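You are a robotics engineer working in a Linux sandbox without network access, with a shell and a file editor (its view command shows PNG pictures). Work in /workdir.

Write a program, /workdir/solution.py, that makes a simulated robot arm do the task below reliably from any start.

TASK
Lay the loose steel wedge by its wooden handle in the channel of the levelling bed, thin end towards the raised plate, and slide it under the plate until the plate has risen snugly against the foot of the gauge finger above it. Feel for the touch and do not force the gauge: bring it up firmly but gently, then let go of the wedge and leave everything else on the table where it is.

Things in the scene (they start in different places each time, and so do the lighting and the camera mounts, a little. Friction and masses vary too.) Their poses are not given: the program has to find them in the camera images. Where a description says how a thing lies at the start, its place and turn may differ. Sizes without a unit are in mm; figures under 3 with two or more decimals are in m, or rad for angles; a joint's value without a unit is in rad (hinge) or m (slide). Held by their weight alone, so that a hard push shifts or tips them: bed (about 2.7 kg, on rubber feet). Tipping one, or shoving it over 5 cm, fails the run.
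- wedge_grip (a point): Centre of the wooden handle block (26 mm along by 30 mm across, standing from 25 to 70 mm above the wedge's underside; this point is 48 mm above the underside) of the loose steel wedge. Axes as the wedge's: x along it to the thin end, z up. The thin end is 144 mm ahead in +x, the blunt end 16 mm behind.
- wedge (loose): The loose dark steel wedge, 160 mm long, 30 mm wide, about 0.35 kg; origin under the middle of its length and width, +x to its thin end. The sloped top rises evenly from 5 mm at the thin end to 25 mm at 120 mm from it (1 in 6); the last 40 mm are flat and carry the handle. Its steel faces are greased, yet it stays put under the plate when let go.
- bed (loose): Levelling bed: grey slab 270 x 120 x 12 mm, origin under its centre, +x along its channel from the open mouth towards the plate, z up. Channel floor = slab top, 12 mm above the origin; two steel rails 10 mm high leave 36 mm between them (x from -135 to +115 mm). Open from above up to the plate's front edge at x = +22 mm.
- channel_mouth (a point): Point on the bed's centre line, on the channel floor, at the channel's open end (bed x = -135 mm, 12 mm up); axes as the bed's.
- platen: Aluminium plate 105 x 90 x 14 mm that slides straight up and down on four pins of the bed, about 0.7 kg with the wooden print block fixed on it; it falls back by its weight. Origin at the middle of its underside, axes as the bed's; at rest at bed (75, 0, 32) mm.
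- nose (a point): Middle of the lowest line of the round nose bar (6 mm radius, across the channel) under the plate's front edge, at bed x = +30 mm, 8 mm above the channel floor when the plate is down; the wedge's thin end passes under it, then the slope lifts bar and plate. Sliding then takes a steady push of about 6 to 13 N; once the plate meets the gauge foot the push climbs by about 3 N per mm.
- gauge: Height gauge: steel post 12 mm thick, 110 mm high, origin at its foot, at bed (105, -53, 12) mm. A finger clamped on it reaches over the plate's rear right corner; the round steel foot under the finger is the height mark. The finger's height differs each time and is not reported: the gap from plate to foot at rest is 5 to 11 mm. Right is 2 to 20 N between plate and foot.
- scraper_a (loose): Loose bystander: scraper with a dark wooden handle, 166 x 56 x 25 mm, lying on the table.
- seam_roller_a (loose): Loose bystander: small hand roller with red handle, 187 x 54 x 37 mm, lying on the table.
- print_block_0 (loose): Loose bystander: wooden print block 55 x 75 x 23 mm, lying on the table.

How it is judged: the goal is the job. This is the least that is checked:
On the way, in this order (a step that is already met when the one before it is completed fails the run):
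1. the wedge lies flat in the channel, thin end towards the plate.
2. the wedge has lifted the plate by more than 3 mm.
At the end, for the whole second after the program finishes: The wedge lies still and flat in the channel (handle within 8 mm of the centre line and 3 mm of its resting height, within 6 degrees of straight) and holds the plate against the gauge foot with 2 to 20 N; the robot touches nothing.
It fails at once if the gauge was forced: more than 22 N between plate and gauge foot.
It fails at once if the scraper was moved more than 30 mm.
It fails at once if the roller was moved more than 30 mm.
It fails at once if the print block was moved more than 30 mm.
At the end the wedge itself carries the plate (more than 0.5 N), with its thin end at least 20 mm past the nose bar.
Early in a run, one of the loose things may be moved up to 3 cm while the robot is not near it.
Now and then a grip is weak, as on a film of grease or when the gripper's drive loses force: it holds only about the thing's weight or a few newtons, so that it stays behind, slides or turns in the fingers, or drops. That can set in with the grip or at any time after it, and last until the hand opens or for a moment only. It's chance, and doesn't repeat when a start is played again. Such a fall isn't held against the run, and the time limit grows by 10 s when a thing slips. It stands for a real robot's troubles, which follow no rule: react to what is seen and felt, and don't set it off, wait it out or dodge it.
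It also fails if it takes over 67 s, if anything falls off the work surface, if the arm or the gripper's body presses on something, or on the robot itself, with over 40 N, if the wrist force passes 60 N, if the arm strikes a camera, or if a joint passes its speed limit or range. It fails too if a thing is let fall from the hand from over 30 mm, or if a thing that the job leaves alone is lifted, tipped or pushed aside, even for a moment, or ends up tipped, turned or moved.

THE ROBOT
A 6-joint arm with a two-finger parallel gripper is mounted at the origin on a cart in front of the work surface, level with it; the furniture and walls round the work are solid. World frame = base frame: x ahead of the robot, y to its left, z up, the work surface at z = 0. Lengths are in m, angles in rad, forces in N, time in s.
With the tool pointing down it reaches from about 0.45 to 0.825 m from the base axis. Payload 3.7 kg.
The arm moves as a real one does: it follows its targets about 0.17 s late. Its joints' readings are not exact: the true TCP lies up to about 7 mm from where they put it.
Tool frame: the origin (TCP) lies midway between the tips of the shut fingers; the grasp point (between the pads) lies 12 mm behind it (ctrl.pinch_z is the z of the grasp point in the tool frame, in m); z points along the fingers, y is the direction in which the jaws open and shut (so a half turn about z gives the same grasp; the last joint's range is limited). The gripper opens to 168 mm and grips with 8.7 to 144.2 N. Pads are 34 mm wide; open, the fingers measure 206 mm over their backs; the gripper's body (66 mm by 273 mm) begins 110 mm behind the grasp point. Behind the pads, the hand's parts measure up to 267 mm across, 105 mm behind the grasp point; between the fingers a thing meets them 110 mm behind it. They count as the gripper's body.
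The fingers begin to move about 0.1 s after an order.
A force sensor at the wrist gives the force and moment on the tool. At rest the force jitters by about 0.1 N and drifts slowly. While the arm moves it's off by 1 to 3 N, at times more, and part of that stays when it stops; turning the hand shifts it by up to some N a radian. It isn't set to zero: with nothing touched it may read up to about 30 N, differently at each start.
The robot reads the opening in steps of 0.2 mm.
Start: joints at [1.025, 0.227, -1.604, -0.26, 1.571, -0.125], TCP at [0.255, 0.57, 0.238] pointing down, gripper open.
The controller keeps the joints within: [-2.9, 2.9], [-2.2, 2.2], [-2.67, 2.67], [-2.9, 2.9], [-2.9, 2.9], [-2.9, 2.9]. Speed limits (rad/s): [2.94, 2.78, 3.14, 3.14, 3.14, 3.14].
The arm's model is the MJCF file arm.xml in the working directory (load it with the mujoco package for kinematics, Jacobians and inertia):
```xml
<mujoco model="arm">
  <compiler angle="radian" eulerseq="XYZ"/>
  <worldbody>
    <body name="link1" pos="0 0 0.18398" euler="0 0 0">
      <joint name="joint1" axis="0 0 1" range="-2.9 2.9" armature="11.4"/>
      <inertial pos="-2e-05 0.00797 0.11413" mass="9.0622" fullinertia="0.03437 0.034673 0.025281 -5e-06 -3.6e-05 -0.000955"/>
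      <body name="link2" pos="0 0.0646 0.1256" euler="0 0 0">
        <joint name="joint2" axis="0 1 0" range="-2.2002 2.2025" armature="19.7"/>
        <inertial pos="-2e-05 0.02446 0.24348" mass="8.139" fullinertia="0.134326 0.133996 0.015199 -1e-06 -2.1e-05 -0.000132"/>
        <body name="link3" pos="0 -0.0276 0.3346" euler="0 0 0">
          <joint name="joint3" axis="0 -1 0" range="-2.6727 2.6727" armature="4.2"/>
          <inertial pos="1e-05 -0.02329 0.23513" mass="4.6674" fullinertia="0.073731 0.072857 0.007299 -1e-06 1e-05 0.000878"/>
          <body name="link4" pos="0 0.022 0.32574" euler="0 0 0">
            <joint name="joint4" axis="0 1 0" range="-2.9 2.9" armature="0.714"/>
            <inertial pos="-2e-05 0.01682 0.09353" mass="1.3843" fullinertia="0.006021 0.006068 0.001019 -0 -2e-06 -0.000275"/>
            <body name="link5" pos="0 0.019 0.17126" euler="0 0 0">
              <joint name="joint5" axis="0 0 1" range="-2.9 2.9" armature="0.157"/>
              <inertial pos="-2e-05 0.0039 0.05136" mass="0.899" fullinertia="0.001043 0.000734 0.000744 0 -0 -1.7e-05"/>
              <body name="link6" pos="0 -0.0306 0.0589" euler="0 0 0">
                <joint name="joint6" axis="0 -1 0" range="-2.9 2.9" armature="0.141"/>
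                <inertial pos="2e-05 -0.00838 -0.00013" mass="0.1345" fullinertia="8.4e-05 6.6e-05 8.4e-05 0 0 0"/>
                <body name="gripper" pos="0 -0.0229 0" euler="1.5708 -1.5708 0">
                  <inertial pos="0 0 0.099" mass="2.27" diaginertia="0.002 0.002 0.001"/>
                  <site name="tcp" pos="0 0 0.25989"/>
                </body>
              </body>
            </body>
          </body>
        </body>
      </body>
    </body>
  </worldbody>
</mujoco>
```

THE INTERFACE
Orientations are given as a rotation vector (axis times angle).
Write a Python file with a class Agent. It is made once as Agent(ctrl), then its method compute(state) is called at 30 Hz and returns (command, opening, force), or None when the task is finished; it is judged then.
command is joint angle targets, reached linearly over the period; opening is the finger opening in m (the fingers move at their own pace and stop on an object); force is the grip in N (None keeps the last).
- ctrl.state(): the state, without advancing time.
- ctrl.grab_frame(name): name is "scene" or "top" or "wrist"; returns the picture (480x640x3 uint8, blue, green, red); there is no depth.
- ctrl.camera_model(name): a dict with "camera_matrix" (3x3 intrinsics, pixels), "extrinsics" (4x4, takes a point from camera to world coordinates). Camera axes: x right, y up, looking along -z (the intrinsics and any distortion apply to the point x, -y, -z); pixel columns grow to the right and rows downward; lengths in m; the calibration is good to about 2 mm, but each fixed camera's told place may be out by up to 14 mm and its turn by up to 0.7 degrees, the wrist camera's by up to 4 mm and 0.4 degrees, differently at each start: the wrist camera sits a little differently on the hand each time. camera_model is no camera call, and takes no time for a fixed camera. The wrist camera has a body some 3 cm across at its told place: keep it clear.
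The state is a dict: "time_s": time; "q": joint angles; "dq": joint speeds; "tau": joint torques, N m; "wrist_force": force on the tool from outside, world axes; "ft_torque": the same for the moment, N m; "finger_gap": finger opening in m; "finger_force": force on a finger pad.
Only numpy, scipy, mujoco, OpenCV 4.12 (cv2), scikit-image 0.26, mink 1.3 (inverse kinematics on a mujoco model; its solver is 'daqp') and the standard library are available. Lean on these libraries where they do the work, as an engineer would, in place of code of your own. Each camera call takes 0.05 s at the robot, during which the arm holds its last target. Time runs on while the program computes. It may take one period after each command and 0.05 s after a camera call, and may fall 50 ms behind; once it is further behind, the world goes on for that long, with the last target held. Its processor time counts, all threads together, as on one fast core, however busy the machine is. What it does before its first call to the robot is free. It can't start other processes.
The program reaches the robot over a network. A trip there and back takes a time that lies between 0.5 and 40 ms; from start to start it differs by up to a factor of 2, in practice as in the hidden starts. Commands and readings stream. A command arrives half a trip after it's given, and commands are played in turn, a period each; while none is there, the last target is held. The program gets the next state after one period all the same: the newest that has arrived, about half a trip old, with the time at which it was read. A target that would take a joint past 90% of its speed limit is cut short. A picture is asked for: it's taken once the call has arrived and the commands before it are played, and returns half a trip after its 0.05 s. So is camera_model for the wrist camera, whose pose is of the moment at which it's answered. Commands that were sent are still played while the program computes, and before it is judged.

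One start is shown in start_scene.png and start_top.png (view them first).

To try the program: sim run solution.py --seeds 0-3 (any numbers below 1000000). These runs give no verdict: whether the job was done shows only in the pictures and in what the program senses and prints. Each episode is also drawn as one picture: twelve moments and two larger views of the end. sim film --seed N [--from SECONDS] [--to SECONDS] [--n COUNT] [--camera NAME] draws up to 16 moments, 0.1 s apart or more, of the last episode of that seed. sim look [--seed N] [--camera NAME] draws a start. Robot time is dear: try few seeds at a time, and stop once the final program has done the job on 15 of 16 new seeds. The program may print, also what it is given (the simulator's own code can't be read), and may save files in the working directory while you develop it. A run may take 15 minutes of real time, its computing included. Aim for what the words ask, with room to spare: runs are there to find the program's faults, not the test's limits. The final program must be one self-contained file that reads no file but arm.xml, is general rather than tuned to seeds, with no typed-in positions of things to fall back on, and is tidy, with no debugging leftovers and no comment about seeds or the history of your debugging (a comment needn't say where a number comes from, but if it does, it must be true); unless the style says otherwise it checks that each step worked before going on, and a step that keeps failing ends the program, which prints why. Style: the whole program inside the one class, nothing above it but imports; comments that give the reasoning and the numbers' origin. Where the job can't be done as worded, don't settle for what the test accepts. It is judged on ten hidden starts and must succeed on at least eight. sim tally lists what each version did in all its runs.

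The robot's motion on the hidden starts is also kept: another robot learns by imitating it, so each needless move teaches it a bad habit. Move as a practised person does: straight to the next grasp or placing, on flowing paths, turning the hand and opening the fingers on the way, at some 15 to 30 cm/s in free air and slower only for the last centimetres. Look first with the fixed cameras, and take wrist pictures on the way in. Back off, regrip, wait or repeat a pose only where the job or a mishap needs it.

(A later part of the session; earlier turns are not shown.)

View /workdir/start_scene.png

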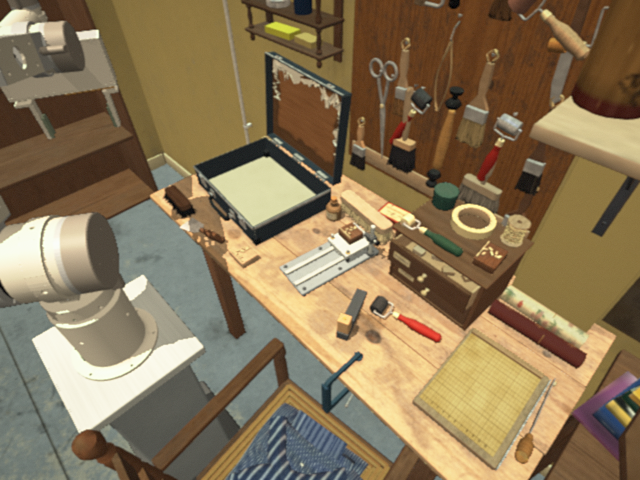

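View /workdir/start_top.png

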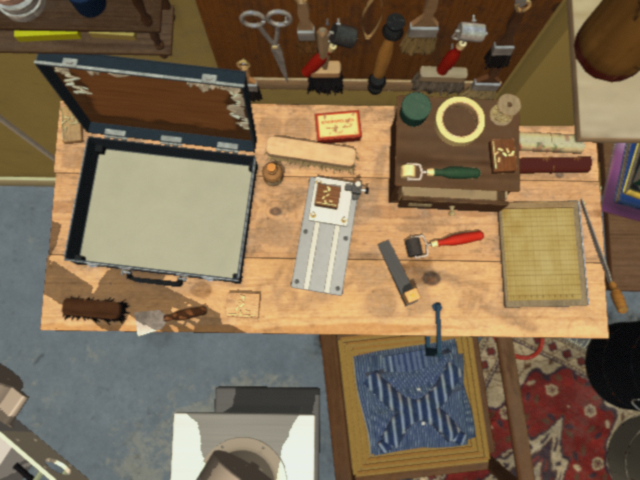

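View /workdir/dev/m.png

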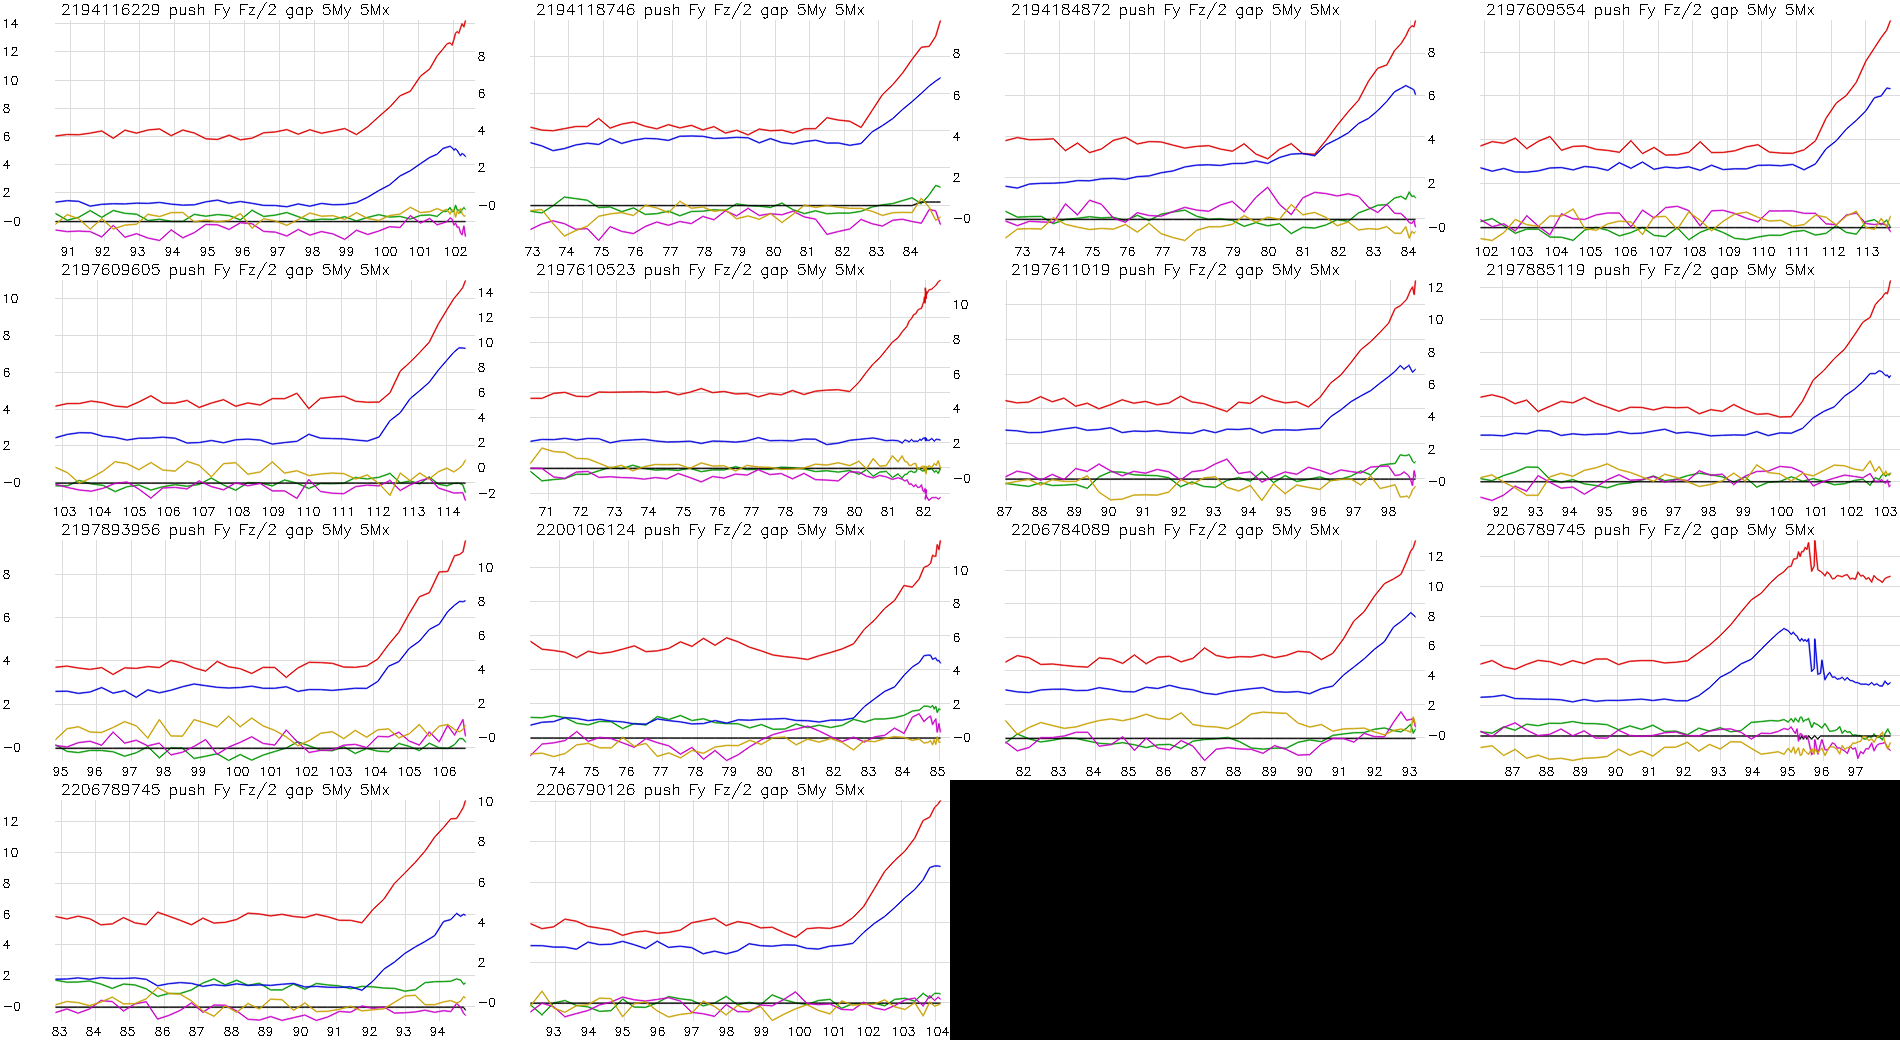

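```bash
cd /workdir; PYTHONPATH=dev python - <<'E'
from ed import *
between("        # At 10 mm/s the arm's lag","    def finish(",'''        yield from self.snug_up(steady)

    def snug_up(self, steady):
        """Feel for the gauge, and stop when the push has climbed by the share due to it."""
        per_newton = steady / self.PLATE_WEIGHT
        base, free_x, pushes = steady, self.tip_x(), [steady] * 6
        while (climb := np.median(pushes[-3:]) - base) < self.GAUGE_FORCE * per_newton:
            touching = climb > 1.2        # three times the reading's scatter
            if not touching:
                base, free_x = base + 0.04 * climb, self.tip_x()      # follows the sensor's drift
            elif self.tip_x() > free_x + 0.003:
                # The whole climb was measured to take under 3 mm. Going further would force
                # the gauge or shove the bed.
                if climb > 4.5 * per_newton:
                    break
                if climb > 2.0:
                    raise self.Mishap("the push does not climb as it should against the gauge")
                base += climb             # only a step in the sensor's error
            if max(pushes[-6:]) < 0.5 * steady or free_x > self.LAST_TOUCH_X + 0.008:
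                raise self.Mishap("the wedge has stopped lifting the plate")
            # At 10 mm/s the arm's lag takes it about 2 mm into the climb; the rest is crept.
            yield self.glide(0.0025 if touching else 0.01)
            pushes.append(self.push())
        print(f"The plate bears on the gauge with about {climb / per_newton:.0f} N "
              f"(the push climbed from {base:.1f} to {base + climb:.1f} N).")

''')
between("        # Bearing down with 2.5 N","        velocity = np.r_",'''        # Bearing down as hard as it pushes keeps the heel on the floor and the bed from creeping.
        # Moments under 0.15 N m are within the sensor's error. With the arm's stiffness the
        # gains settle in about 0.5 s, safely slower than its lag.
        excess = self.felt() - (0, 0, self.tared_weight + np.clip(self.push(), 2.5, 14), 0, 0, 0)
''')
save()
E
python dev/lint.py; cat solution.py | sed -n 1,560p
```

```bash
cd /workdir; sed -n '560,$p' solution.py
```

```text
undefined set() unused {'compute'} longest 119
import itertools
from types import SimpleNamespace

import cv2
import mink
import mujoco
import numpy as np
from scipy.optimize import least_squares
from scipy.spatial.transform import Rotation


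class Agent:
    """Lays the wedge in the bed's channel and drives it until the plate meets the gauge.

    The job is one generator (`job`) that yields a command each period. A pose is
    (x, y, z, yaw, pitch, roll). The hand's frame sits at the grasp point with z back along
    the fingers; the wedge's frame sits on its underside, below the middle of the handle.
    """

    DT = 1 / 30

    # Sizes from the task's description, m.
    TIP = 0.144           # thin end ahead of the handle
    FLOOR = 0.012         # channel floor above the table
    LAY_X = 0.008         # thin end when laid down: 14 mm short of the plate's edge
    # The nose is at bed x = 30 mm, 3 mm above the thin end, and the slope is 1 in 6. So the
    # plate starts to rise with the thin end at 48 mm and has risen 5 to 11 mm at 78 to 114 mm.
    NOSE_X, FIRST_TOUCH_X, LAST_TOUCH_X = 0.048, 0.078, 0.114

    # Forces from the task's description, N.
    WEDGE_WEIGHT, PLATE_WEIGHT = 3.4, 6.9
    GAUGE_FORCE = 10.5    # aimed at: near the middle of the 2 to 20 N asked for

    GRIP_Z = 0.055        # grasp point above the underside: the finger tips stay over the 37 mm roller
    OPENING = 0.056       # 13 mm each side of the handle, three times the wrist camera's error
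    CARRY_GRIP = 70.0     # N; the blade's weight twists the grasp with about 0.17 N m
    LEAST_ROOM = 0.005    # between gripper and chest of drawers; 30 mm is sought
    CARRY_Z = 0.068       # underside in flight: over the roller (37 mm), the plate (46 mm) and its pins

    # How the materials look, read from the cameras' pictures: greyness (least over greatest colour
    # channel, which hardly changes in shadow) and, for the metals, log lightness against the slab.
    TABLE, WOOD = (0.55, 0.0), (0.45, 0.0)
    SLAB, PLATE, DARK_STEEL = (0.87, 0.0), (0.87, 0.4), (0.87, -0.5)

    # Which of a pose's values a fit may change. Close up the height is fitted too, which takes
    # out the arm's height error.
    ON_TABLE, LEVEL, ASKEW = (0, 1, 3), (0, 1, 2, 3), (0, 1, 2, 3, 4, 5)

    class Mishap(Exception):
        """A step went wrong in a way that a fresh grasp may mend."""

    class GiveUp(Exception):
        """The job cannot go on."""

    def __init__(self, ctrl):
        cv2.setNumThreads(1)
        self.ctrl = ctrl
        model = mujoco.MjModel.from_xml_path("arm.xml")
        self.arm = mink.Configuration(model)
        self.task = mink.FrameTask("tcp", "site", position_cost=1.0, orientation_cost=0.3)
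        self.tool_to_hand = self.frame([0, 0, ctrl.pinch_z, 0, 0, np.pi])

        # A shape is a list of convex parts (corners, greyness), lowest first. Sizes are the
        # task's, but for the print block on the plate, which was measured in wrist pictures.
        side = ((-16, 0), (144, 0), (144, 5), (24, 25), (-16, 25))
        self.blade = np.array([(x, y, z) for y in (-15, 15) for x, z in side]) / 1000
        self.handle = self.box((-13, 13), (-15, 15), (25, 70))
        self.wedge_shape = [(self.blade, self.DARK_STEEL), (self.handle, self.WOOD)]
        screw = np.array([(5.5 * np.cos(a), 5.5 * np.sin(a), 13) for a in np.arange(8) * np.pi / 4])
        self.bed_shape = [(self.box((-135, 135), (-60, 60), (2, 12)), self.SLAB),
                          *(((screw + (x, y, 0)) / 1000, self.DARK_STEEL) for x in (-122, 0) for y in (-49, 49)),
                          (self.box((22.5, 127.5), (-45, 45), (45, 46)), self.PLATE),
                          (self.box((58, 108), (-18, 38), (46, 69)), self.WOOD)]

        self.strokes = []
        self.opening, self.grip = self.OPENING, self.CARRY_GRIP
        self.held = None      # the wedge's frame in the hand's, while it is held
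        self.freedom = self.LEVEL
        self.script = self.job()

    def compute(self, state):
        self.state = state
        try:
            return next(self.script, None)
        except self.GiveUp as why:
            print(f"Giving up: {why}")
            return None

    # ------------------------------------------------------------------ the job

    def job(self):
        self.q = self.state["q"].copy()
        self.target = self.pose_of(self.hand())
        self.survey()
        for attempt in range(4):
            try:
                if attempt:
                    yield from self.look_again()
                yield from self.reach()
                yield from self.grasp()
                if not self.in_channel(self.wedge):
                    yield from self.lift()
                    yield from self.carry()
                    yield from self.lay()
                yield from self.slide()
                yield from self.finish()
                return
            except self.Mishap as what:
                print(f"Mishap: {what}")
                yield from self.put_down()
        raise self.GiveUp("four attempts went wrong")

    def survey(self):
        """Find the bed, the wedge and the chest of drawers with the fixed cameras."""
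        wrist = self.ctrl.camera_model("wrist")
        self.wrist_matrix = wrist["camera_matrix"]
        self.mount = np.linalg.inv(self.hand()) @ wrist["extrinsics"]
        top, scene = self.fixed_view("top"), self.fixed_view("scene")
        middle = np.r_[self.unproject(top, (320, 240), 0), 0, 0, 0]
        quality, self.bed = self.locate(top, self.bed_shape, middle, 0.4, range(-88, 89, 8))
        if quality < 0.5:
            raise self.GiveUp("the bed is not to be seen")
        self.spotted = self.spot_wedge(top, scene, middle)
        self.wedge = self.spotted[0]
        self.chest = self.spot_chest(top, middle)

    def correct_survey(self, hold):
        """Rid the bed and the chest of the top camera's error (up to 3 cm), as shown by the wedge."""
        (above, aslant), self.spotted = self.spotted, None
        error = self.wedge[:3] - above[:3]
        if self.room(self.body_points(self.pose_of(self.frame(above) @ hold))) < 0.045:
            # The wedge may also have been moved by 3 cm. This close to the chest that
            # matters, and a second picture from a fixed camera tells.
            quality, now = self.locate(self.fixed_view("scene"), self.wedge_shape, aslant, 0.04,
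                                       [np.degrees(self.wedge[3] - above[3])])
            if quality > 0.3:
                error -= now[:3] - aslant[:3]
        self.chest[:3] += error
        self.bed[:3] += error

    def reach(self):
        """Swing over to the wedge and come down round its handle, correcting the aim on the way."""
        hold = self.choose_grasp()
        hover = self.hand_on_wedge(hold, back=0.12)
        # A straight line may pass nearer the base than the arm's 0.45 m: bow it outwards.
        half_way = (self.goal()[:2] + hover[:2]) / 2
        least = min(0.47, np.hypot(*hover[:2]), np.hypot(*self.goal()[:2]))
        seconds = self.time_to(hover)
        turned = np.r_[self.goal()[:3], hover[3:]]
        self.move(turned, max(self.time_to(turned), seconds - 0.5))    # done early: turning blurs the pictures
        self.move(hover, seconds, half_way * max(0.0, least / np.hypot(*half_way) - 1))
        yield from self.play(leaving=0.6)
        self.move(self.hand_on_wedge(hold, back=0.095), 0.9)
        yield from self.await_sight(self.apply(self.frame(self.wedge), self.blade))
        yield from self.insist(self.see_wedge, 0.07, range(-24, 25, 6))
        yield from self.wait(2 * self.DT)     # spreads the computing, so that the arm keeps moving
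        if self.spotted:
            self.correct_survey(hold)
        hold = self.choose_grasp()
        hover = self.hand_on_wedge(hold, back=0.095)
        self.move(hover, self.time_to(hover))
        yield from self.play(leaving=0.8)
        self.move(self.hand_on_wedge(hold), 1.5)
        yield from self.play(leaving=0.95)

        for _ in range(4):
            expected = self.wedge
            view = self.see_wedge(0.04, range(-18, 19, 6))
            if np.linalg.norm(self.wedge[:2] - expected[:2]) < 0.008:
                break
            # It has just been moved: stay above the handle until it is seen to lie still.
            former, hold = hold, self.choose_grasp()
            hover = self.hand_on_wedge(hold, back=0.055 if np.allclose(hold, former) else 0.095)
            self.move(hover, self.time_to(hover))
            yield from self.play(leaving=0.4)
        self.way_out = self.find_way_out(view, hold)
        # The closing fingers nudge the wedge by the camera's error: aim so that any nudge is
        # away from a close neighbour, or from the gauge if the wedge is in the channel already.
        away = -0.004 * self.frame(self.bed)[:2, 0] if self.in_channel(self.wedge) else self.way_out / 2
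        pick = self.hand_on_wedge(hold)
        jaws = self.frame(pick)[:2, 1]
        pick[:2] += jaws * np.clip(jaws @ away, -0.004, 0.004)
        self.move(pick, 0.4 + np.linalg.norm((pick - self.goal())[:3]) / 0.1)
        yield from self.play(leaving=0.1)

    def grasp(self):
        """Close on the handle and see how the wedge sits in the hand."""
        if self.in_channel(self.wedge):
            # It will not be lifted, so the sensor is zeroed now, while the hand is empty.
            yield from self.wait(0.5)
            self.tare, self.tared_weight = self.wrench(), 0.0
        self.opening, self.grip = 0.0, self.CARRY_GRIP
        gaps = []
        while len(gaps) < 10 or gaps[-3] - gaps[-1] > 0.0003:
            yield self.command()
            gaps.append(self.state["finger_gap"])
        self.width = gaps[-1]
        if not 0.023 < self.width < 0.033:
            raise self.Mishap("the fingers did not close on the 26 x 30 mm handle")
        view = self.see_wedge(0.012, (-2, 0, 2))
        self.held = np.linalg.inv(view.hand) @ self.frame(self.wedge)

    def lift(self):
        """Draw the wedge clear of its neighbours, raise it and see that it came along."""
        if self.way_out.any():
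            seconds = 0.35 + np.hypot(*self.way_out) / 0.06
            self.move(self.goal() + np.r_[self.way_out, 0.0005, 0, 0, 0], seconds)
            before = self.state["wrist_force"]
            for _ in range(int((seconds - 0.2) / self.DT)):
                yield self.command()
                if np.hypot(*(self.state["wrist_force"] - before)[:2]) > 12:     # more than the table's drag
                    self.halt()
                    break
        # A wedge picked up askew is levelled as it rises.
        raised = self.frame([*self.pose_of(self.frame(self.goal()) @ self.held)[:2], self.bed[2] + self.CARRY_Z,
                             self.wedge[3], 0, 0])
        self.move(self.hand_pose(raised @ np.linalg.inv(self.held)), 0.8)
        yield from self.wait(0.45)
        self.check_fingers()
        if self.state["finger_force"] < self.CARRY_GRIP / 2:
            raise self.Mishap("the grip feels too weak to carry the wedge")
        self.check_hold(self.wrist_view())

    def carry(self):
        """Take the wedge over the channel, turning it on the way, and start it downwards."""
        over = self.hand_over_bed(self.held, self.LAY_X, self.CARRY_Z)
        self.move(over, self.time_to(over, speed=0.25), self.carry_bow(over))
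        yield from self.play(leaving=0.5)
        yield from self.await_sight(self.apply(self.frame(self.bed), [(-0.1, 0, 0), (0, 0, 0)]))
        yield from self.insist(self.see_bed, 0.06, range(-15, 16, 3))
        self.move(self.hand_over_bed(self.held, self.LAY_X, self.CARRY_Z), 0.6)
        # A second picture, with the sideways motion all but over, gives the last millimetre:
        # the rails leave only 3 mm each side.
        self.move(self.hand_over_bed(self.held, self.LAY_X, self.FLOOR + 0.032), 0.9)
        yield from self.play(leaving=0.32)
        self.check_hold((yield from self.insist(self.see_bed, 0.012, (0,))))

    def lay(self):
        """Lower the wedge between the rails until the floor takes its weight."""
        for aside in (0.0, 0.003, -0.003):    # if it lands on a rail, try to either side
            above = self.hand_over_bed(self.held, self.LAY_X, self.FLOOR + 0.017)
            above[:3] += aside * self.frame(self.bed)[:3, 1]
            self.move(above, 0.6)
            yield from self.wait(0.8 if aside else 0.4)
            # The arm is stiff (some 25 N per mm) and 0.2 s late, so the last millimetres are slow.
            yield from self.touch_down(lambda height: np.interp(height - self.FLOOR, (0.003, 0.006), (0.005, 0.012)))
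            self.check_fingers()
            if self.in_channel(self.pose_of(self.hand() @ self.held)):
                return
        raise self.Mishap("the wedge did not come to rest on the channel's floor")

    def slide(self):
        """Push the wedge along the channel until the plate presses on the gauge.

        The push that the plate causes is proportional to the load on the wedge. While the plate
        rises freely that load is its weight, which calibrates the push whatever the friction.
        """
        if self.tip_x() > self.NOSE_X + 0.004:
            # Taken up again under the plate: the calibration needs a run-up.
            for _ in range(int((self.tip_x() - self.NOSE_X) / 0.02 / self.DT)):
                yield self.glide(-0.02)

        # No touch is possible yet, with 6 mm spared for the cameras' error.
        pushes = []
        while self.tip_x() < self.FIRST_TOUCH_X - 0.006:
            yield self.glide(np.interp(self.tip_x(), (0.04, 0.068), (0.028, 0.01)))
            if self.push() > (17 if self.tip_x() > 0.032 else 5):    # the task's 13 N at most; none before the nose
                raise self.Mishap("the wedge jammed before the plate could have reached the gauge")
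            if self.tip_x() > self.NOSE_X + 0.008:
                pushes.append(self.push())
        low, steady, high = np.percentile(pushes, (10, 50, 90))
        if steady < 2.5 or low < 0.5 * high:
            raise self.Mishap("the wedge is not lifting the plate steadily")

        yield from self.snug_up(steady)

    def snug_up(self, steady):
        """Feel for the gauge, and stop when the push has climbed by the share due to it."""
        per_newton = steady / self.PLATE_WEIGHT
        base, free_x, pushes = steady, self.tip_x(), [steady] * 6
        while (climb := np.median(pushes[-3:]) - base) < self.GAUGE_FORCE * per_newton:
            touching = climb > 1.2        # three times the reading's scatter
            if not touching:
                base, free_x = base + 0.04 * climb, self.tip_x()      # follows the sensor's drift
            elif self.tip_x() > free_x + 0.003:
                # The whole climb was measured to take under 3 mm. Going further would force
                # the gauge or shove the bed.
                if climb > 4.5 * per_newton:
< truncated lines 290-293 >
... in the sensor's error
            if max(pushes[-6:]) < 0.5 * steady or free_x > self.LAST_TOUCH_X + 0.008:
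                raise self.Mishap("the wedge has stopped lifting the plate")
            # At 10 mm/s the arm's lag takes it about 2 mm into the climb; the rest is crept.
            yield self.glide(0.0025 if touching else 0.01)
            pushes.append(self.push())
        print(f"The plate bears on the gauge with about {climb / per_newton:.0f} N "
              f"(the push climbed from {base:.1f} to {base + climb:.1f} N).")

    def finish(self):
        """Let go, and see that the wedge stays where it was driven."""
        driven = self.pose_of(self.hand() @ self.held)
        yield from self.let_go()
        yield from self.insist(self.see_wedge, 0.012, (0,))
        if np.linalg.norm(self.wedge[:2] - driven[:2]) > 0.008:
            raise self.Mishap("the wedge is not where it was let go")

    # ------------------------------------------------------------------ mishaps

    def put_down(self):
        """Stop, set the wedge down if it is still in the fingers, and withdraw the open hand."""
        self.strokes = []
        if self.held is None or not self.in_channel(self.pose_of(self.hand() @ self.held)):
            yield from self.wait(0.35)    # the arm comes to rest
            if self.held is not None and self.state["finger_gap"] > 0.015:
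                self.grip = 20.0      # light enough for a drooping wedge to level itself as it lands
                yield from self.touch_down(lambda height: 0.015)
        yield from self.let_go()

    def look_again(self):
        """Find the wedge from above the place where the hand last had it."""
        for height in (0.17, 0.26):
            look = np.r_[self.wedge[:2], height, self.goal()[3], 0, 0]
            look = self.shifted(look, (-0.03, 0, 0))    # so that the fingers do not hide the place
            look[:2] *= max(1.0, 0.45 / np.hypot(*look[:2]))
            self.move(look, self.time_to(look))
            yield from self.play()
            quality, pose = self.search_wedge(self.wrist_view())
            if quality > 0.55:
                self.wedge, self.freedom = pose, self.ASKEW if pose[4:].any() else self.LEVEL
                return
        raise self.GiveUp("the wedge is no longer to be seen")

    # ------------------------------------------------------------------ touch

    def touch_down(self, speed_at):
        """Lower the wedge, at a speed that depends on its height, until something carries it."""
        readings = [self.wrench()]
        while (height := (self.hand() @ self.held)[2, 3] - self.bed[2]) > -0.003:
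            # The median of the last half second follows the sensor's drift but not a contact.
            self.tare, self.tared_weight = np.median(readings[-15:], axis=0), self.WEDGE_WEIGHT
            if self.felt()[2] > 2.5 or self.wrench()[2] - readings[0][2] > 8:
                break
            self.target[2] -= speed_at(height) * self.DT
            yield self.command()
            readings.append(self.wrench())
        self.strokes = []
        self.target[2] = self.hand()[2, 3]

    def let_go(self):
        """Take the push off, open the fingers and back away along them."""
        self.halt()
        if self.held is not None:
            self.wedge, self.held = self.pose_of(self.hand() @ self.held), None
        self.opening = self.OPENING
        for _ in range(30):
            yield self.command()
            if self.state["finger_gap"] > 0.036:
                break
        self.move(self.shifted(self.target, (0, 0, 0.06)), 0.7)
        yield from self.wait(0.7)

    def glide(self, speed):
        """A command that advances along the channel and gives way in every other direction."""
        self.check_fingers()
        # The lightest grip that bears the push lets the plate seat the wedge flat. One on the
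        # handle's sides pushes by friction alone and must be firmer.
        self.grip = max(12.0, -0.9 * self.felt()[0]) * (1.0 if self.held_by_ends() else 2.5)
        # Bearing down as hard as it pushes keeps the heel on the floor and the bed from creeping.
        # Moments under 0.15 N m are within the sensor's error. With the arm's stiffness the
        # gains settle in about 0.5 s, safely slower than its lag.
        excess = self.felt() - (0, 0, self.tared_weight + np.clip(self.push(), 2.5, 14), 0, 0, 0)
        velocity = np.r_[speed, np.clip(0.0001 * excess[1:3], -0.004, 0.004)]
        spin = np.clip(0.02 * (excess[3:] - excess[3:].clip(-0.15, 0.15)), -0.02, 0.02)
        axes = self.frame(self.bed)[:3, :3]
        frame = self.frame(self.target)
        frame[:3, 3] += (axes @ velocity + np.cross(axes @ spin, self.hand()[:3, 3] - self.balance_point())) * self.DT
        frame[:3, :3] = Rotation.from_rotvec(axes @ spin * self.DT).as_matrix() @ frame[:3, :3]
        self.target = self.hand_pose(frame)
        return self.command()

    def wrench(self):
        return np.r_[self.state["wrist_force"], self.state["ft_torque"]]

    def felt(self):
        """Force, and moment about the wedge's balance point, since the tare and in the bed's axes."""
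        force, moment = np.split(self.wrench() - self.tare, 2)
        sensor = self.apply(self.hand(), (0, 0, 0.26 + self.ctrl.pinch_z))    # the flange, from arm.xml
        moment = moment + np.cross(sensor - self.balance_point(), force)
        return (np.array([force, moment]) @ self.frame(self.bed)[:3, :3]).ravel()

    def push(self):
        """The push due to the plate: the whole, less the floor's friction under the wedge and the hand."""
        force = self.felt()
        # 0.27 is the friction measured while sliding short of the plate.
        return -force[0] - 0.27 * (force[2] - self.tared_weight + self.WEDGE_WEIGHT)

    def balance_point(self):
        """The point of the held wedge's underside below its centre of mass."""
        return self.apply(self.hand() @ self.held, (0.045, 0, 0))

    def tip_x(self):
        """How far along the bed the held wedge's thin end is."""
        return self.apply(np.linalg.inv(self.frame(self.bed)) @ self.hand() @ self.held, (self.TIP, 0, 0))[0]

    def in_channel(self, wedge):
        """Whether the wedge lies level between the rails (not 10 mm up on them), thin end forwards."""
        x, y, z, *angles = self.pose_of(np.linalg.inv(self.frame(self.bed)) @ self.frame(wedge))
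        return -0.17 < x < 0.02 and abs(y) < 0.006 and z < self.FLOOR + 0.0075 and max(np.abs(angles)) < 0.07

    def held_by_ends(self):
        """Whether the jaws close along the wedge, on the handle's front and rear."""
        return abs(self.held[1, 0]) > 0.7

    def check_fingers(self):
        if self.held is not None and abs(self.state["finger_gap"] - self.width) > 0.003:
            raise self.Mishap("the wedge has slipped in the fingers")

    # ------------------------------------------------------------------ planning

    def choose_grasp(self):
        """The hand's frame in the wedge's.

        The pads may take the handle's sides or its ends, and the hand may lean about the
        jaws' axis. The choice keeps the 273 mm gripper body off the chest of drawers and the
        joints in range, here and at the bed, with as little leaning and turning as will do.
        """
        wedge = self.frame(self.wedge)
        # Costs are weighed against a radian of lean. The handle's ends are preferred to its sides:
        # there the pads bear the blade's weight and the push squarely, not by friction.
        options = []
        for turn, lean in itertools.product(np.radians((0, 90, -90)), np.radians(range(-48, 49, 8))):
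            # The hand's tilt here and at the bed; the two differ if the wedge has fallen over.
            tilts = np.arccos(min(1.0, (wedge @ self.frame([0, 0, 0, turn, lean, 0]))[2, 2])), abs(lean)
            if tilts[0] < 1.0:
                cost = sum(tilt + tilt ** 2 for tilt in tilts) / 2 + 0.6 * (turn == 0)
                options += [(cost + 40 * higher, turn, lean, higher) for higher in (0.0, 0.006, 0.012, 0.016)]
        best_cost, best = np.inf, None
        for cost, turn, lean, higher in sorted(options):
            if cost > best_cost:
                break
            hold = self.frame([0, 0, self.GRIP_Z + higher, turn, lean, 0])
            # A handle lying on its side is taken high enough for the finger tips to miss what it lies on.
            low = (wedge @ hold)[2, 3] - self.apply(wedge, self.handle)[:, 2].min()
            hold[:3, 3] += wedge[2, :3] * max(0.0, 0.025 - low)
            pick = self.hand_on_wedge(hold)
            laid, driven = (self.hand_over_bed(np.linalg.inv(hold), x, self.FLOOR)
                            for x in (self.LAY_X, self.LAST_TOUCH_X))
            room = min(self.room(self.body_points(pose)) for pose in (pick, driven))
            cost += (max(0.0, 0.03 - room) / 0.015) ** 2 if room > self.LEAST_ROOM else np.inf
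            # A turn costs little during a long reach, and much on the spot.
            way = pick - self.goal()
            cost += np.linalg.norm(way[3:]) / (1 + 10 * np.hypot(*way[:2]))
            if cost < best_cost:
                cost += self.strain(pick) + self.strain(laid)
            if cost < best_cost:
                best_cost, best = cost, hold
        if best is None:
            raise self.GiveUp("no grasp of the handle is within reach and clear of the chest of drawers")
        return best

    def body_points(self, pose):
        """Points along the sides of the gripper's body (66 x 273 mm, from 110 mm up), and its camera."""
        sides = np.mgrid[-0.033:0.033:2j, -0.137:0.137:28j, 0.11:0.24:6j].reshape(3, -1).T
        return self.apply(self.frame(pose), np.vstack([sides, self.mount[:3, 3] + (0.02, 0, -0.02)]))

    def room(self, points):
        """Least distance from the points to the chest of drawers and the gauge, negative inside them."""
        # Boxes measured in pictures, a few mm too large: the chest with the tools on it, its open
        # drawer, and the gauge with its clamp.
        obstacles = ((self.chest, (0.004, -0.3, 0), (0.3, 0.005, 0.23)),
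                     (self.chest, (-0.029, -0.3, 0), (0.3, -0.005, 0.167)),
                     (self.bed, (0.09, -0.08, 0), (0.12, -0.04, 0.122)))
        distances = []
        for pose, low, high in obstacles:
            local = self.apply(np.linalg.inv(self.frame(pose)), points)
            beyond = np.maximum(low - local, local - high)
            distances.append((np.linalg.norm(beyond.clip(0), axis=1) + beyond.max(1).clip(max=0)).min())
        return min(distances)

    def carry_bow(self, end):
        """The least bow towards the robot that keeps blade and gripper off the chest as they turn."""
        start = self.goal()

        def room_at(share, bow):
            pose = start + share * (end - start)
            pose[0] -= 4 * share * (1 - share) * bow
            blade = self.apply(self.frame(pose) @ self.held, self.blade)
            return self.room(np.vstack([blade, self.body_points(pose)]))

        needed = min(0.025, room_at(0, 0), room_at(1, 0))
        for bow in np.arange(0, 0.09, 0.02):
            if all(room_at(share, bow) >= needed for share in np.arange(0.1, 1, 0.1)):
                break
        return -bow, 0.0

    def find_way_out(self, view, hold):
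        """The shortest slide that frees the thin end, if it lies under the roller's handle or fork."""
        wedge = self.frame(self.wedge)
        own = self.cover(view, (self.blade, self.handle), wedge) > 0
        if view.on_bed[own].mean() > 0.3:
            return np.zeros(2)
        # A thing is red, or grey beside the wedge, or thin and bright over it; small specks are knots.
        greyness = view.grey / self.table_level(view, self.wedge)
        wire = view.light > 1.5 * cv2.morphologyEx(view.light, cv2.MORPH_OPEN, np.ones((9, 9)))
        things = (greyness < 0.7) | (greyness > 1.3) & (wire | ~own)
        things &= cv2.dilate(view.hidden, np.ones((11, 11))) == 0
        count, labels = cv2.connectedComponents(things.astype(np.uint8))
        rows, columns = np.nonzero(np.bincount(labels[things & ~own], minlength=count)[labels] > 100)
        # The roller's axis is about 16 mm above the table.
        points = self.unproject(view, np.c_[columns, rows], self.wedge[2] + 0.016)
        points = self.apply(np.linalg.inv(wedge), points)[:, :2]
        points = points[(abs(points - (0.04, 0)) < (0.125, 0.045)).all(1)]

        def overlap(shift, rear, front, margin):
            """How many points are within the margin of that stretch of the shifted wedge."""
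            x, y = (points - shift).T
            return np.sum((x > rear - margin) & (x < front + margin) & (abs(y) < 0.015 + margin))

        thin = 0.085      # only from here on is the blade thin enough (15 mm) to get under anything
        if overlap(0, thin, self.TIP, 0.003) < 4 and overlap(0, thin, self.TIP, 0.005) < 60:
            return np.zeros(2)
        body = self.body_points(self.hand_on_wedge(hold))

        def cost(shift):
            if self.room(body + wedge[:3, :2] @ shift) < self.LEAST_ROOM:
                return np.inf
            above = overlap(shift, thin, self.TIP, 0.002) + 0.1 * overlap(shift, thin, self.TIP, 0.008)
            in_the_way = sum(overlap(share * np.array(shift), -0.016, thin, 0.004) for share in (0.5, 1.0))
            # Straight back is safest: the blade only gets thinner under whatever is above it.
            return above + in_the_way + np.abs(shift) @ (700, 1800)

        shifts = [(-back, side) for back in np.arange(0, 0.061, 0.005) for side in np.linspace(-0.02, 0.02, 9)
                  if abs(side) < back + 0.011]
        return wedge[:2, :2] @ min(shifts, key=cost)

    def hand_on_wedge(self, hold, back=0.0):
        """The hand's pose for the grasp, or `back` from it along the fingers."""
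        return self.shifted(self.hand_pose(self.frame(self.wedge) @ hold), (0, 0, back))

    def hand_over_bed(self, held, tip_x, height):
        """The hand's pose that holds the wedge level on the bed's centre line."""
        wedge = self.frame(self.bed) @ self.frame([tip_x - self.TIP, 0, height, 0, 0, 0])
        return self.hand_pose(wedge @ np.linalg.inv(held))

    # ------------------------------------------------------------------ motion

    def move(self, pose, seconds, bow=(0.0, 0.0)):
        """Start a smooth stroke to the pose. Strokes add up, so overlapping ones blend."""
        self.strokes.append(SimpleNamespace(way=pose - self.goal(), bow=np.array(bow), seconds=seconds,
                                            age=0.0, share=0.0))

    def goal(self):
        """Where the strokes under way will leave the hand."""
        pose = self.target.copy()
        for stroke in self.strokes:
            pose += (1 - stroke.share) * stroke.way
            pose[:2] -= 4 * stroke.share * (1 - stroke.share) * stroke.bow
        return pose
```

```text
        return pose

    def time_to(self, pose, speed=0.3):
        """Time for a stroke at the speed (m/s), turning at under half the wrist's speed limit."""
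        way = pose - self.goal()
        spin = 1.4 * self.frame(pose)[2, 2]       # a leaning hand's turn asks more of the wrist's joints
        return 0.7 + max(np.linalg.norm(way[:3]) / speed, np.linalg.norm(way[3:]) / spin)

    def play(self, leaving=0.0):
        """Run the strokes until no more than `leaving` seconds of them are left."""
        forces = [self.state["wrist_force"]]
        while any(stroke.seconds - stroke.age > leaving for stroke in self.strokes):
            yield self.command()
            self.check_fingers()
            forces.append(self.state["wrist_force"])
            if np.linalg.norm(forces[-1] - np.median(forces[-12:], axis=0)) > 14:    # twice what motion causes
                self.halt()
                raise self.Mishap("the hand bumped into something")

    def halt(self):
        """Stop pressing: make the place where the hand is its target."""
        self.strokes, self.target = [], self.hand_pose(self.hand())

    def wait(self, seconds):
        for _ in range(round(seconds / self.DT)):
            yield self.command()

    def command(self):
        """Advance the strokes by one period and give the robot's command."""
        for stroke in self.strokes:
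            stroke.age += self.DT
            share = self.ease(min(stroke.age, stroke.seconds), stroke.seconds)
            self.target += (share - stroke.share) * stroke.way
            self.target[:2] += 4 * (share * (1 - share) - stroke.share * (1 - stroke.share)) * stroke.bow
            stroke.share = share
        self.strokes = [stroke for stroke in self.strokes if stroke.age < stroke.seconds]
        self.q = self.joints(self.target, self.q, rounds=2)
        return self.q, self.opening, self.grip

    @staticmethod
    def ease(t, seconds):
        """Share of a stroke done at time t: steady speed between cosine ramps of up to 0.7 s."""
        ramp = min(0.7, seconds / 2)

        def run_up(t):
            early = np.clip(t, 0, ramp)
            return (early - ramp / np.pi * np.sin(np.pi * early / ramp)) / 2 + max(0.0, t - ramp)

        return (run_up(t) - run_up(t - seconds + ramp)) / (seconds - ramp)

    def hand(self, q=None):
        """The hand's frame at the joint angles, by default the ones last read."""
        self.arm.update(self.state["q"] if q is None else q)
        return self.arm.get_transform_frame_to_world("tcp", "site").as_matrix() @ self.tool_to_hand

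    def joints(self, pose, q, rounds):
        self.arm.update(q)
        self.task.set_target(mink.SE3.from_matrix(self.frame(pose) @ np.linalg.inv(self.tool_to_hand)))
        for _ in range(rounds):
            step = mink.solve_ik(self.arm, [self.task], 1.0, "daqp", damping=1e-6, limits=[])
            self.arm.integrate_inplace(step / max(1.0, abs(step).max() / 0.5), 1.0)
        return self.arm.q

    def strain(self, pose):
        """A cost for joints within 0.25 rad of their limits; infinite within 0.05 rad or out of reach."""
        bearing = self.bearing(pose)
        q = self.joints(pose, np.r_[bearing, self.q[1:5], bearing - pose[3]], rounds=7)
        spare = (self.arm.model.jnt_range[:, 1] - abs(q)).min()
        if spare < 0.05 or not np.allclose(self.hand(q), self.frame(pose), atol=1e-3):
            return np.inf
        return (max(0.0, 0.25 - spare) / 0.2) ** 2

    @staticmethod
    def bearing(pose):
        """The first joint's angle with the hand upright at the pose (arm.xml: 78 mm side offset)."""
        return np.arctan2(pose[1], pose[0]) - np.arcsin(0.078 / max(0.078, np.hypot(pose[0], pose[1])))

    def hand_pose(self, frame):
        """The frame as a pose whose yaw is on the turn that the last joint can reach."""
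        pose = self.pose_of(frame)
        pose[3] -= 2 * np.pi * np.round((pose[3] - self.bearing(pose)) / (2 * np.pi))
        return pose

    # ------------------------------------------------------------------ geometry

    @staticmethod
    def box(*spans_mm):
        return np.array(list(itertools.product(*spans_mm))) / 1000

    @staticmethod
    def frame(pose):
        frame = np.eye(4)
        frame[:3, :3] = Rotation.from_euler("ZYX", pose[3:]).as_matrix()
        frame[:3, 3] = pose[:3]
        return frame

    @staticmethod
    def pose_of(frame):
        return np.r_[frame[:3, 3], Rotation.from_matrix(frame[:3, :3]).as_euler("ZYX")]

    @staticmethod
    def apply(frame, points):
        return np.asarray(points) @ frame[:3, :3].T + frame[:3, 3]

    def shifted(self, pose, offset):
        """The pose moved along its own axes."""
        return np.r_[self.apply(self.frame(pose), offset), pose[3:]]

    # ------------------------------------------------------------------ pictures

    def view(self, image, matrix, camera):
        blue, green, red = cv2.split(cv2.GaussianBlur(image.astype(np.float32), (3, 3), 0.5) + 4)
        return SimpleNamespace(
            grey=cv2.min(cv2.min(blue, green), red) / cv2.max(cv2.max(blue, green), red), light=green,
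            hidden=np.zeros(green.shape, np.uint8), on_bed=np.zeros(green.shape, np.uint8),
            eye=camera[:3, 3], focal=matrix[0, 0],
            projection=self.projection(matrix, camera))

    @staticmethod
    def projection(matrix, camera):
        return matrix @ np.diag([1, -1, -1]) @ np.linalg.inv(camera)[:3]

    def fixed_view(self, name):
        camera = self.ctrl.camera_model(name)
        return self.view(self.ctrl.grab_frame(name), camera["camera_matrix"], camera["extrinsics"])

    def wrist_view(self):
        """A wrist picture taken on the move, with the gripper marked as hiding what is behind it."""
        before = self.ctrl.state()
        image = self.ctrl.grab_frame("wrist")
        after = self.state = self.ctrl.state()
        # The picture dates from the start of the call's 0.05 s.
        share = 1 - 0.05 / max(0.05, after["time_s"] - before["time_s"])
        hand = self.hand(before["q"] + share * (after["q"] - before["q"]))
        view = self.view(image, self.wrist_matrix, hand @ self.mount)
        view.hand = hand
        # The gripper's outline as the wrist camera shows it, a few mm too large.
        pad = 500 * after["finger_gap"]
        finger = np.vstack([self.box((-18, 18), (pad - 2, pad + 16), (-12, 0)),
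                            self.box((-19, 19), (pad - 2, pad + 28), (100, 110))])
        gripper = (finger, finger * (1, -1, 1), self.box((-33, 33), (-137, 137), (108, 160)))
        self.hide(view, gripper, hand)
        return view

    def cover(self, view, parts, frame):
        """A mask of the pixels that the convex parts cover, and three more all round."""
        mask = np.zeros_like(view.hidden)
        for corners in parts:
            self.paint(mask, self.project(view, self.apply(frame, corners)), 1)
        return cv2.dilate(mask, np.ones((7, 7)))

    def hide(self, view, parts, frame):
        view.hidden = view.hidden | self.cover(view, parts, frame)

    @staticmethod
    def project(view, points):
        scaled = points @ view.projection[:, :3].T + view.projection[:, 3]
        return scaled[..., :2] / scaled[..., 2:]

    @staticmethod
    def unproject(view, pixels, z):
        rays = np.insert(np.asarray(pixels, float), 2, 1, axis=-1) @ np.linalg.inv(view.projection[:, :3]).T
        return view.eye + rays * (z - view.eye[2]) / rays[..., 2:]

    @staticmethod
    def paint(canvas, pixels, level):
        cv2.fillConvexPoly(canvas, cv2.convexHull(np.round(pixels * 16).astype(np.int32)), level, shift=4)

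    def flatten(self, view, image, centre, reach, step):
        """The image as a map of the table round the centre (rows along x), and the map's points."""
        grid = np.mgrid[-reach:reach:step, -reach:reach:step, 0:1][..., 0]
        points = np.moveaxis(grid, 0, -1) + centre[:3]
        return cv2.remap(image, self.project(view, points).astype(np.float32), None, cv2.INTER_NEAREST), points

    def table_level(self, view, pose):
        """The bare table's greyness near the pose: that of the lighter half of what is wood-coloured."""
        grey, _ = self.flatten(view, view.grey * (1 - view.hidden), pose, 0.16, 0.008)
        light, _ = self.flatten(view, view.light, pose, 0.16, 0.008)
        wooden = (grey > 0.35) & (grey < 0.78)
        if not wooden.any():
            return self.TABLE[0]
        return np.percentile(grey[wooden & (light >= np.median(light[wooden]))], 40)

    # ------------------------------------------------------------------ finding things

    def await_sight(self, points):
        """Move on until the wrist camera has the points sharp, and clear of the gripper."""
        def pixels(seconds_on):
            camera = self.hand(self.state["q"] + seconds_on * self.state["dq"]) @ self.mount
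            return self.project(SimpleNamespace(projection=self.projection(self.wrist_matrix, camera)), points)

        while self.strokes:
            now = pixels(0.0)
            if ((now > (40, 10)) & (now < (600, 285))).all() and abs(pixels(0.01) - now).max() < 1.7:
                return
            yield self.command()
            self.check_fingers()

    def insist(self, see, *arguments):
        """A look that fails is worth two more tries, further along the way."""
        for _ in range(2):
            try:
                return see(*arguments)
            except self.Mishap:
                yield from self.wait(0.25)
        return see(*arguments)

    def see_wedge(self, reach, turns):
        """Update the wedge's pose from a wrist picture, and return the picture."""
        view = self.wrist_view()
        self.mark_bed(view)
        quality, pose = self.locate(view, self.wedge_shape, self.wedge, reach, turns, self.freedom)
        if pose[2] < -0.011:      # lower than the arm's and the camera's errors (7 + 4 mm) can explain
            pose[2] = -0.011
            quality, pose = self.fit(view, self.wedge_shape, pose, self.ON_TABLE)
        if quality < 0.4:
            raise self.Mishap("the wedge is not where it was expected")
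        self.wedge = pose
        return view

    def search_wedge(self, view):
        """Look for a wedge that may have fallen any way round, level or leaning: (quality, pose)."""
        quality, pose = self.locate(view, self.bed_shape, self.bed, 0.05, range(-12, 13, 4), self.LEVEL)
        if quality > 0.5:
            self.bed = pose
        self.mark_bed(view)
        found = []
        # Upright, heel off the bed, one side up on a rail, fallen over.
        for pitch, roll in ((0, 0), (-0.2, 0), (0, -0.4), (0, 0.4), (0, -1.4), (0, 1.4)):
            height = 0.0 if pitch else 0.008 + 0.015 * abs(np.sin(roll))
            start = np.r_[self.wedge[:2], self.bed[2] + height, self.wedge[3], pitch, roll]
            for _, guess in self.matches(view, self.wedge_shape, start, 0.12, range(-176, 177, 8))[:3]:
                found.append(self.fit(view, self.wedge_shape, guess, self.ASKEW))
        quality, pose = max(found, key=lambda item: item[0])
        quality, pose = self.fit(view, self.wedge_shape, pose, self.ASKEW)
        # Take it as level unless that fits clearly worse.
        level_quality, level = self.fit(view, self.wedge_shape, np.r_[pose[:4], 0, 0], self.LEVEL)
        return (level_quality, level) if level_quality > quality - 0.07 else (quality, pose)

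    def see_bed(self, reach, turns):
        """Update the bed's pose from a wrist picture past the held wedge, and return the picture."""
        view = self.wrist_view()
        gripper = view.hidden
        self.hide(view, (self.blade, self.handle), view.hand @ self.held)
        quality, pose = self.locate(view, self.bed_shape, self.bed, reach, turns, self.LEVEL)
        if quality < 0.4:
            raise self.Mishap("the bed is not where it was expected")
        self.bed, view.hidden = pose, gripper
        return view

    def check_hold(self, view):
        """See whether the wedge still sits in the hand as it did, or has at most sunk a little."""
        self.mark_bed(view, plate_hides=False)
        wedge = view.hand @ self.held
        grip_z = np.linalg.inv(self.held)[2, 3]

        def agreement(sink, droop):
            slipped = wedge @ self.frame([0, 0, grip_z - sink, 0, droop, 0]) @ self.frame([0, 0, -grip_z, 0, 0, 0])
            return self.agreement(view, self.wedge_shape, self.pose_of(slipped))

        # Shadows on the bed can wipe out much of the blade's outline, so a slip is believed only
        # if it explains the picture far better. The blade can droop only in a grasp of the sides.
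        slips = [(sink, 0.0) for sink in np.arange(0.004, 0.025, 0.004)]
        if not self.held_by_ends():
            slips += [(0.0, droop) for droop in np.arange(0.08, 0.65, 0.06)]
        unmoved = agreement(0.0, 0.0)
        best, sink, droop = max((agreement(*slip), *slip) for slip in slips)
        if best > unmoved + 0.25 and not droop and sink < 0.013:
            self.held = self.held @ self.frame([0, 0, -sink, 0, 0, 0])
        elif best > unmoved + 0.25 or unmoved < 0.2:
            raise self.Mishap("the wedge has shifted in the fingers")

    def mark_bed(self, view, plate_hides=True):
        """Note where the slab is the background, and where the plate hides what is under it."""
        bed = self.frame(self.bed)
        self.paint(view.on_bed, self.project(view, self.apply(bed, self.bed_shape[0][0])), 1)
        if plate_hides:
            self.hide(view, [self.box((22, 128), (-45, 45), (32, 57))], bed)

    def spot_wedge(self, top, scene, middle):
        """Search the whole bench for the wedge: its pose as each of the two cameras has it."""
        # Grey areas too broad for the blade (19 px is about 45 mm) are floor, bed or case.
        steel = (top.grey > 1.25 * self.table_level(top, middle)).astype(np.uint8)
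        top.hidden = cv2.dilate(cv2.erode(steel, np.ones((19, 19))), np.ones((21, 21)))
        guesses = self.matches(top, self.wedge_shape, middle, 0.4, range(0, 360, 10))
        top.hidden[:] = 0
        # From above, the handle is much like the table; the slanting view tells which end it is on.
        found = []
        for (_, guess), turn in itertools.product(guesses[:3], (0, 180)):
            above, pose = self.locate(top, self.wedge_shape, guess, 0.04, (turn - 4, turn, turn + 4))
            aslant, other = self.locate(scene, self.wedge_shape, pose, 0.07, (0,))
            found.append((above + aslant, pose, other))
        quality, *poses = max(found, key=lambda item: item[0])
        if quality < 0.8:
            raise self.GiveUp("the wedge is not to be seen")
        return poses

    def spot_chest(self, top, middle):
        """The pose of the near left foot of the chest of drawers, the one tall thing by the work."""
        light, points = self.flatten(top, top.light, middle, 0.56, 0.004)
        dark = np.clip((0.75 - light / np.percentile(light[100:180, 100:180], 50)) / 0.25, 0, 1)
        # Seen from above it is a dark patch over 0.2 m deep and 0.3 m wide, with light table before
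        # it and to its left.
        template = np.zeros((58, 83), np.float32)
        template[:8, :75] = template[8:, 75:] = -1
        template[8:, :75] = 0.15
        template[8:13, :75] = template[8:, 70:75] = 1
        scores = cv2.filter2D(dark, -1, template, anchor=(75, 8))
        scores[np.linalg.norm(points - self.bed[:3], axis=-1) > 0.3] = -np.inf
        return np.r_[points.reshape(-1, 3)[scores.argmax()], -0.06, 0, 0]

    def locate(self, view, shape, guess, reach, turns, free=ON_TABLE):
        """(Share of the outline confirmed, pose) of the shape within reach of the guess."""
        _, pose = self.matches(view, shape, guess, reach, turns)[0]
        return self.fit(view, shape, pose, free)

    def matches(self, view, shape, guess, reach, turns):
        """Slide a drawing of the shape over the picture at each turn (degrees): (score, pose), best first."""
        pivot = shape[0][0].mean(0)
        centre = self.apply(self.frame(guess), pivot)
        per_metre = view.focal / np.linalg.norm(centre - view.eye)
        scale = min(1.0, 400 / per_metre)     # 2.5 mm a pixel is enough to start the fit from
        pad = int(reach * per_metre * scale)
        # -0.5 on wood, +0.5 on steel (1.4 times as grey, or only 1.2 where it gleams), 0 where hidden.
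        greyness = view.grey / np.float32(self.table_level(view, guess))
        steel = np.clip(3 * (greyness - 1.16), -0.6, 0.5) * (1 - view.hidden)
        # On the slab, wood stands out instead, and the blade only by being darker than what is round it.
        wood = (steel < 0) * view.on_bed.astype(np.float32)
        if view.on_bed.any():
            kernel = np.ones((int(0.05 * per_metre),) * 2)
            darker = np.log(cv2.morphologyEx(cv2.convertScaleAbs(view.light), cv2.MORPH_CLOSE, kernel) / view.light)
            steel = np.where((steel > 0) & (view.on_bed > 0), np.clip(darker - 0.3, -0.3, 0.3), steel)
        found = []
        for turn in np.radians(turns):
            pose = guess + (0, 0, 0, turn, 0, 0)
            pose[:3] += centre - self.apply(self.frame(pose), pivot)
            parts = [scale * self.project(view, self.apply(self.frame(pose), corners)) for corners, _ in shape]
            low = np.floor(np.vstack(parts).min(0)) - 5
            size = (np.vstack(parts).max(0) + 6 - low).astype(int)
            drawing = np.zeros(size[::-1], np.float32)
            for pixels, (_, look) in zip(parts, shape):
                self.paint(drawing, pixels - low, look[0])
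            inside = drawing > 0.7
            around = (cv2.dilate(drawing, np.ones((9, 9))) > 0) & ~inside
            template = (inside / inside.sum() - around / around.sum()).astype(np.float32)
            wooden = ((drawing > 0) & ~inside).astype(np.float32)
            crop = np.c_[scale * np.eye(2), pad - low], tuple(size + 2 * pad)
            scores = cv2.matchTemplate(cv2.warpAffine(steel, *crop), template, cv2.TM_CCORR)
            if wood.any():
                scores += cv2.matchTemplate(cv2.warpAffine(wood, *crop), 0.7 * wooden / wooden.sum(), cv2.TM_CCORR)
            _, score, _, at = cv2.minMaxLoc(scores)
            pixel = self.project(view, centre) + (np.array(at) - pad) / scale
            pose[:3] += self.unproject(view, pixel, centre[2]) - centre
            found.append((score, pose))
        return sorted(found, key=lambda item: -item[0])

    def outline(self, view, shape, pose):
        """Visible points on the parts' outlines, their outward normals, and the step in
        (greyness, lightness) from what is behind each to its own part."""
        frame = self.frame(pose)
        labels = view.on_bed.copy()
        rows = []
        for label, (corners, _) in enumerate(shape, 2):
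            pixels = self.project(view, self.apply(frame, corners))
            self.paint(labels, pixels, label)
            hull = cv2.convexHull(pixels.astype(np.float32), returnPoints=False).ravel()
            for a, b in zip(hull, np.roll(hull, -1)):
                du, dv = pixels[b] - pixels[a]
                length = np.hypot(du, dv)
                count = int(min(length / 2, 2.5 * np.sqrt(length)))   # long edges must not outvote short ones
                points = np.linspace(corners[a], corners[b], count + 2)[1:-1]
                rows.append(np.hstack([points, np.tile((dv / length, -du / length, label), (count, 1))]))
        rows = np.vstack(rows)
        points, normals, own = rows[:, :3], rows[:, 3:5], rows[:, 5].astype(int)
        labels[view.hidden > 0] = 255
        beside = (self.project(view, self.apply(frame, points)) + 2 * normals).astype(np.float32)
        behind = cv2.remap(labels, beside[None], None, cv2.INTER_NEAREST, borderValue=255)[0]
        looks = np.array([self.TABLE, self.SLAB] + [look for _, look in shape])
        step = looks[own] - looks[np.minimum(behind, own)]
        shown = step.any(1)
        return points[shown], normals[shown], step[shown]

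    @staticmethod
    def edges(view, pixels, normals, step, reach, table):
        """Offset along each normal of the edge of the expected kind, and how clear it is (0 to 1)."""
        def sample(image, offsets):
            lines = (pixels[:, None] + offsets[..., None] * normals[:, None]).astype(np.float32)
            return cv2.remap(image, lines, None, cv2.INTER_LINEAR, borderMode=cv2.BORDER_REPLICATE)

        by_grey = step[:, :1] != 0     # steel on steel shows only in lightness
        offsets = np.arange(-reach - 1, reach + 1.1, 0.25)
        # Clipped, or the red roller and the blade's lit top would outshine its dim sides.
        grey = sample(view.grey, offsets).clip(0.8 * table, 1.28 * table)
        profile = np.where(by_grey, grey, np.log(sample(view.light, offsets)))
        fall = (profile[:, :-8] - profile[:, 8:]) / np.where(by_grey, step[:, :1], step[:, 1:])
        rough = offsets[4:-4][fall.argmax(1)]

        # Greyness is a ratio, so blur drags its edge into the darker side. Adding up the
        # inner side's share of the light across the edge places it without that bias.
        across = rough[:, None] + np.linspace(-2, 2, 17)
        grey, light = sample(view.grey, across), sample(view.light, across)
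        mix = np.where(by_grey, (grey - grey[:, -1:]) * light, light - light[:, -1:])
        inner = np.clip(mix / (mix[:, :1] + 1e-6), 0, 1)
        return rough + 4.25 * (inner.mean(1) - 0.5), np.clip(2 * fall.max(1), 0, 1) * (grey[:, -1] > 0.7 * table)

    def agreement(self, view, shape, pose):
        """The share of the shape's outline that the picture confirms at the pose."""
        points, normals, step = self.outline(view, shape, pose)
        if len(points) < 15:
            return 0.0
        pixels = self.project(view, self.apply(self.frame(pose), points))
        offsets, clear = self.edges(view, pixels, normals, step, 2, self.table_level(view, pose))
        return np.mean(clear * (abs(offsets) < 1.2))

    def fit(self, view, shape, start, free):
        """Pull the shape's outline onto the picture's edges: (share of it confirmed, pose)."""
        pose, free = start.copy(), list(free)
        table = self.table_level(view, pose)
        # A weak pull back to the start, one pixel's worth per `slack` (m, rad), holds whatever
        # the visible edges leave open.
        slack = np.array([0.003, 0.003, 0.0015, 0.03, 0.03, 0.03])
        for reach in (8, 5, 3, 2) if 2 in free else (5, 3, 2):
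            points, normals, step = self.outline(view, shape, pose)
            if len(points) < 15:
                return 0.0, pose
            pixels = self.project(view, self.apply(self.frame(pose), points))
            offsets, clear = self.edges(view, pixels, normals, step, reach, table)

            def misses(values):
                pose[free] = values
                return ((self.project(view, self.apply(self.frame(pose), points)) - pixels) * normals).sum(1) - offsets

            best = least_squares(lambda values: np.r_[clear * misses(values), (values - start[free]) / slack[free]],
                                 pose[free], loss="soft_l1", f_scale=reach / 6, x_scale=slack[free], max_nfev=8)
            pose[free] = best.x
        return self.agreement(view, shape, pose), pose
```

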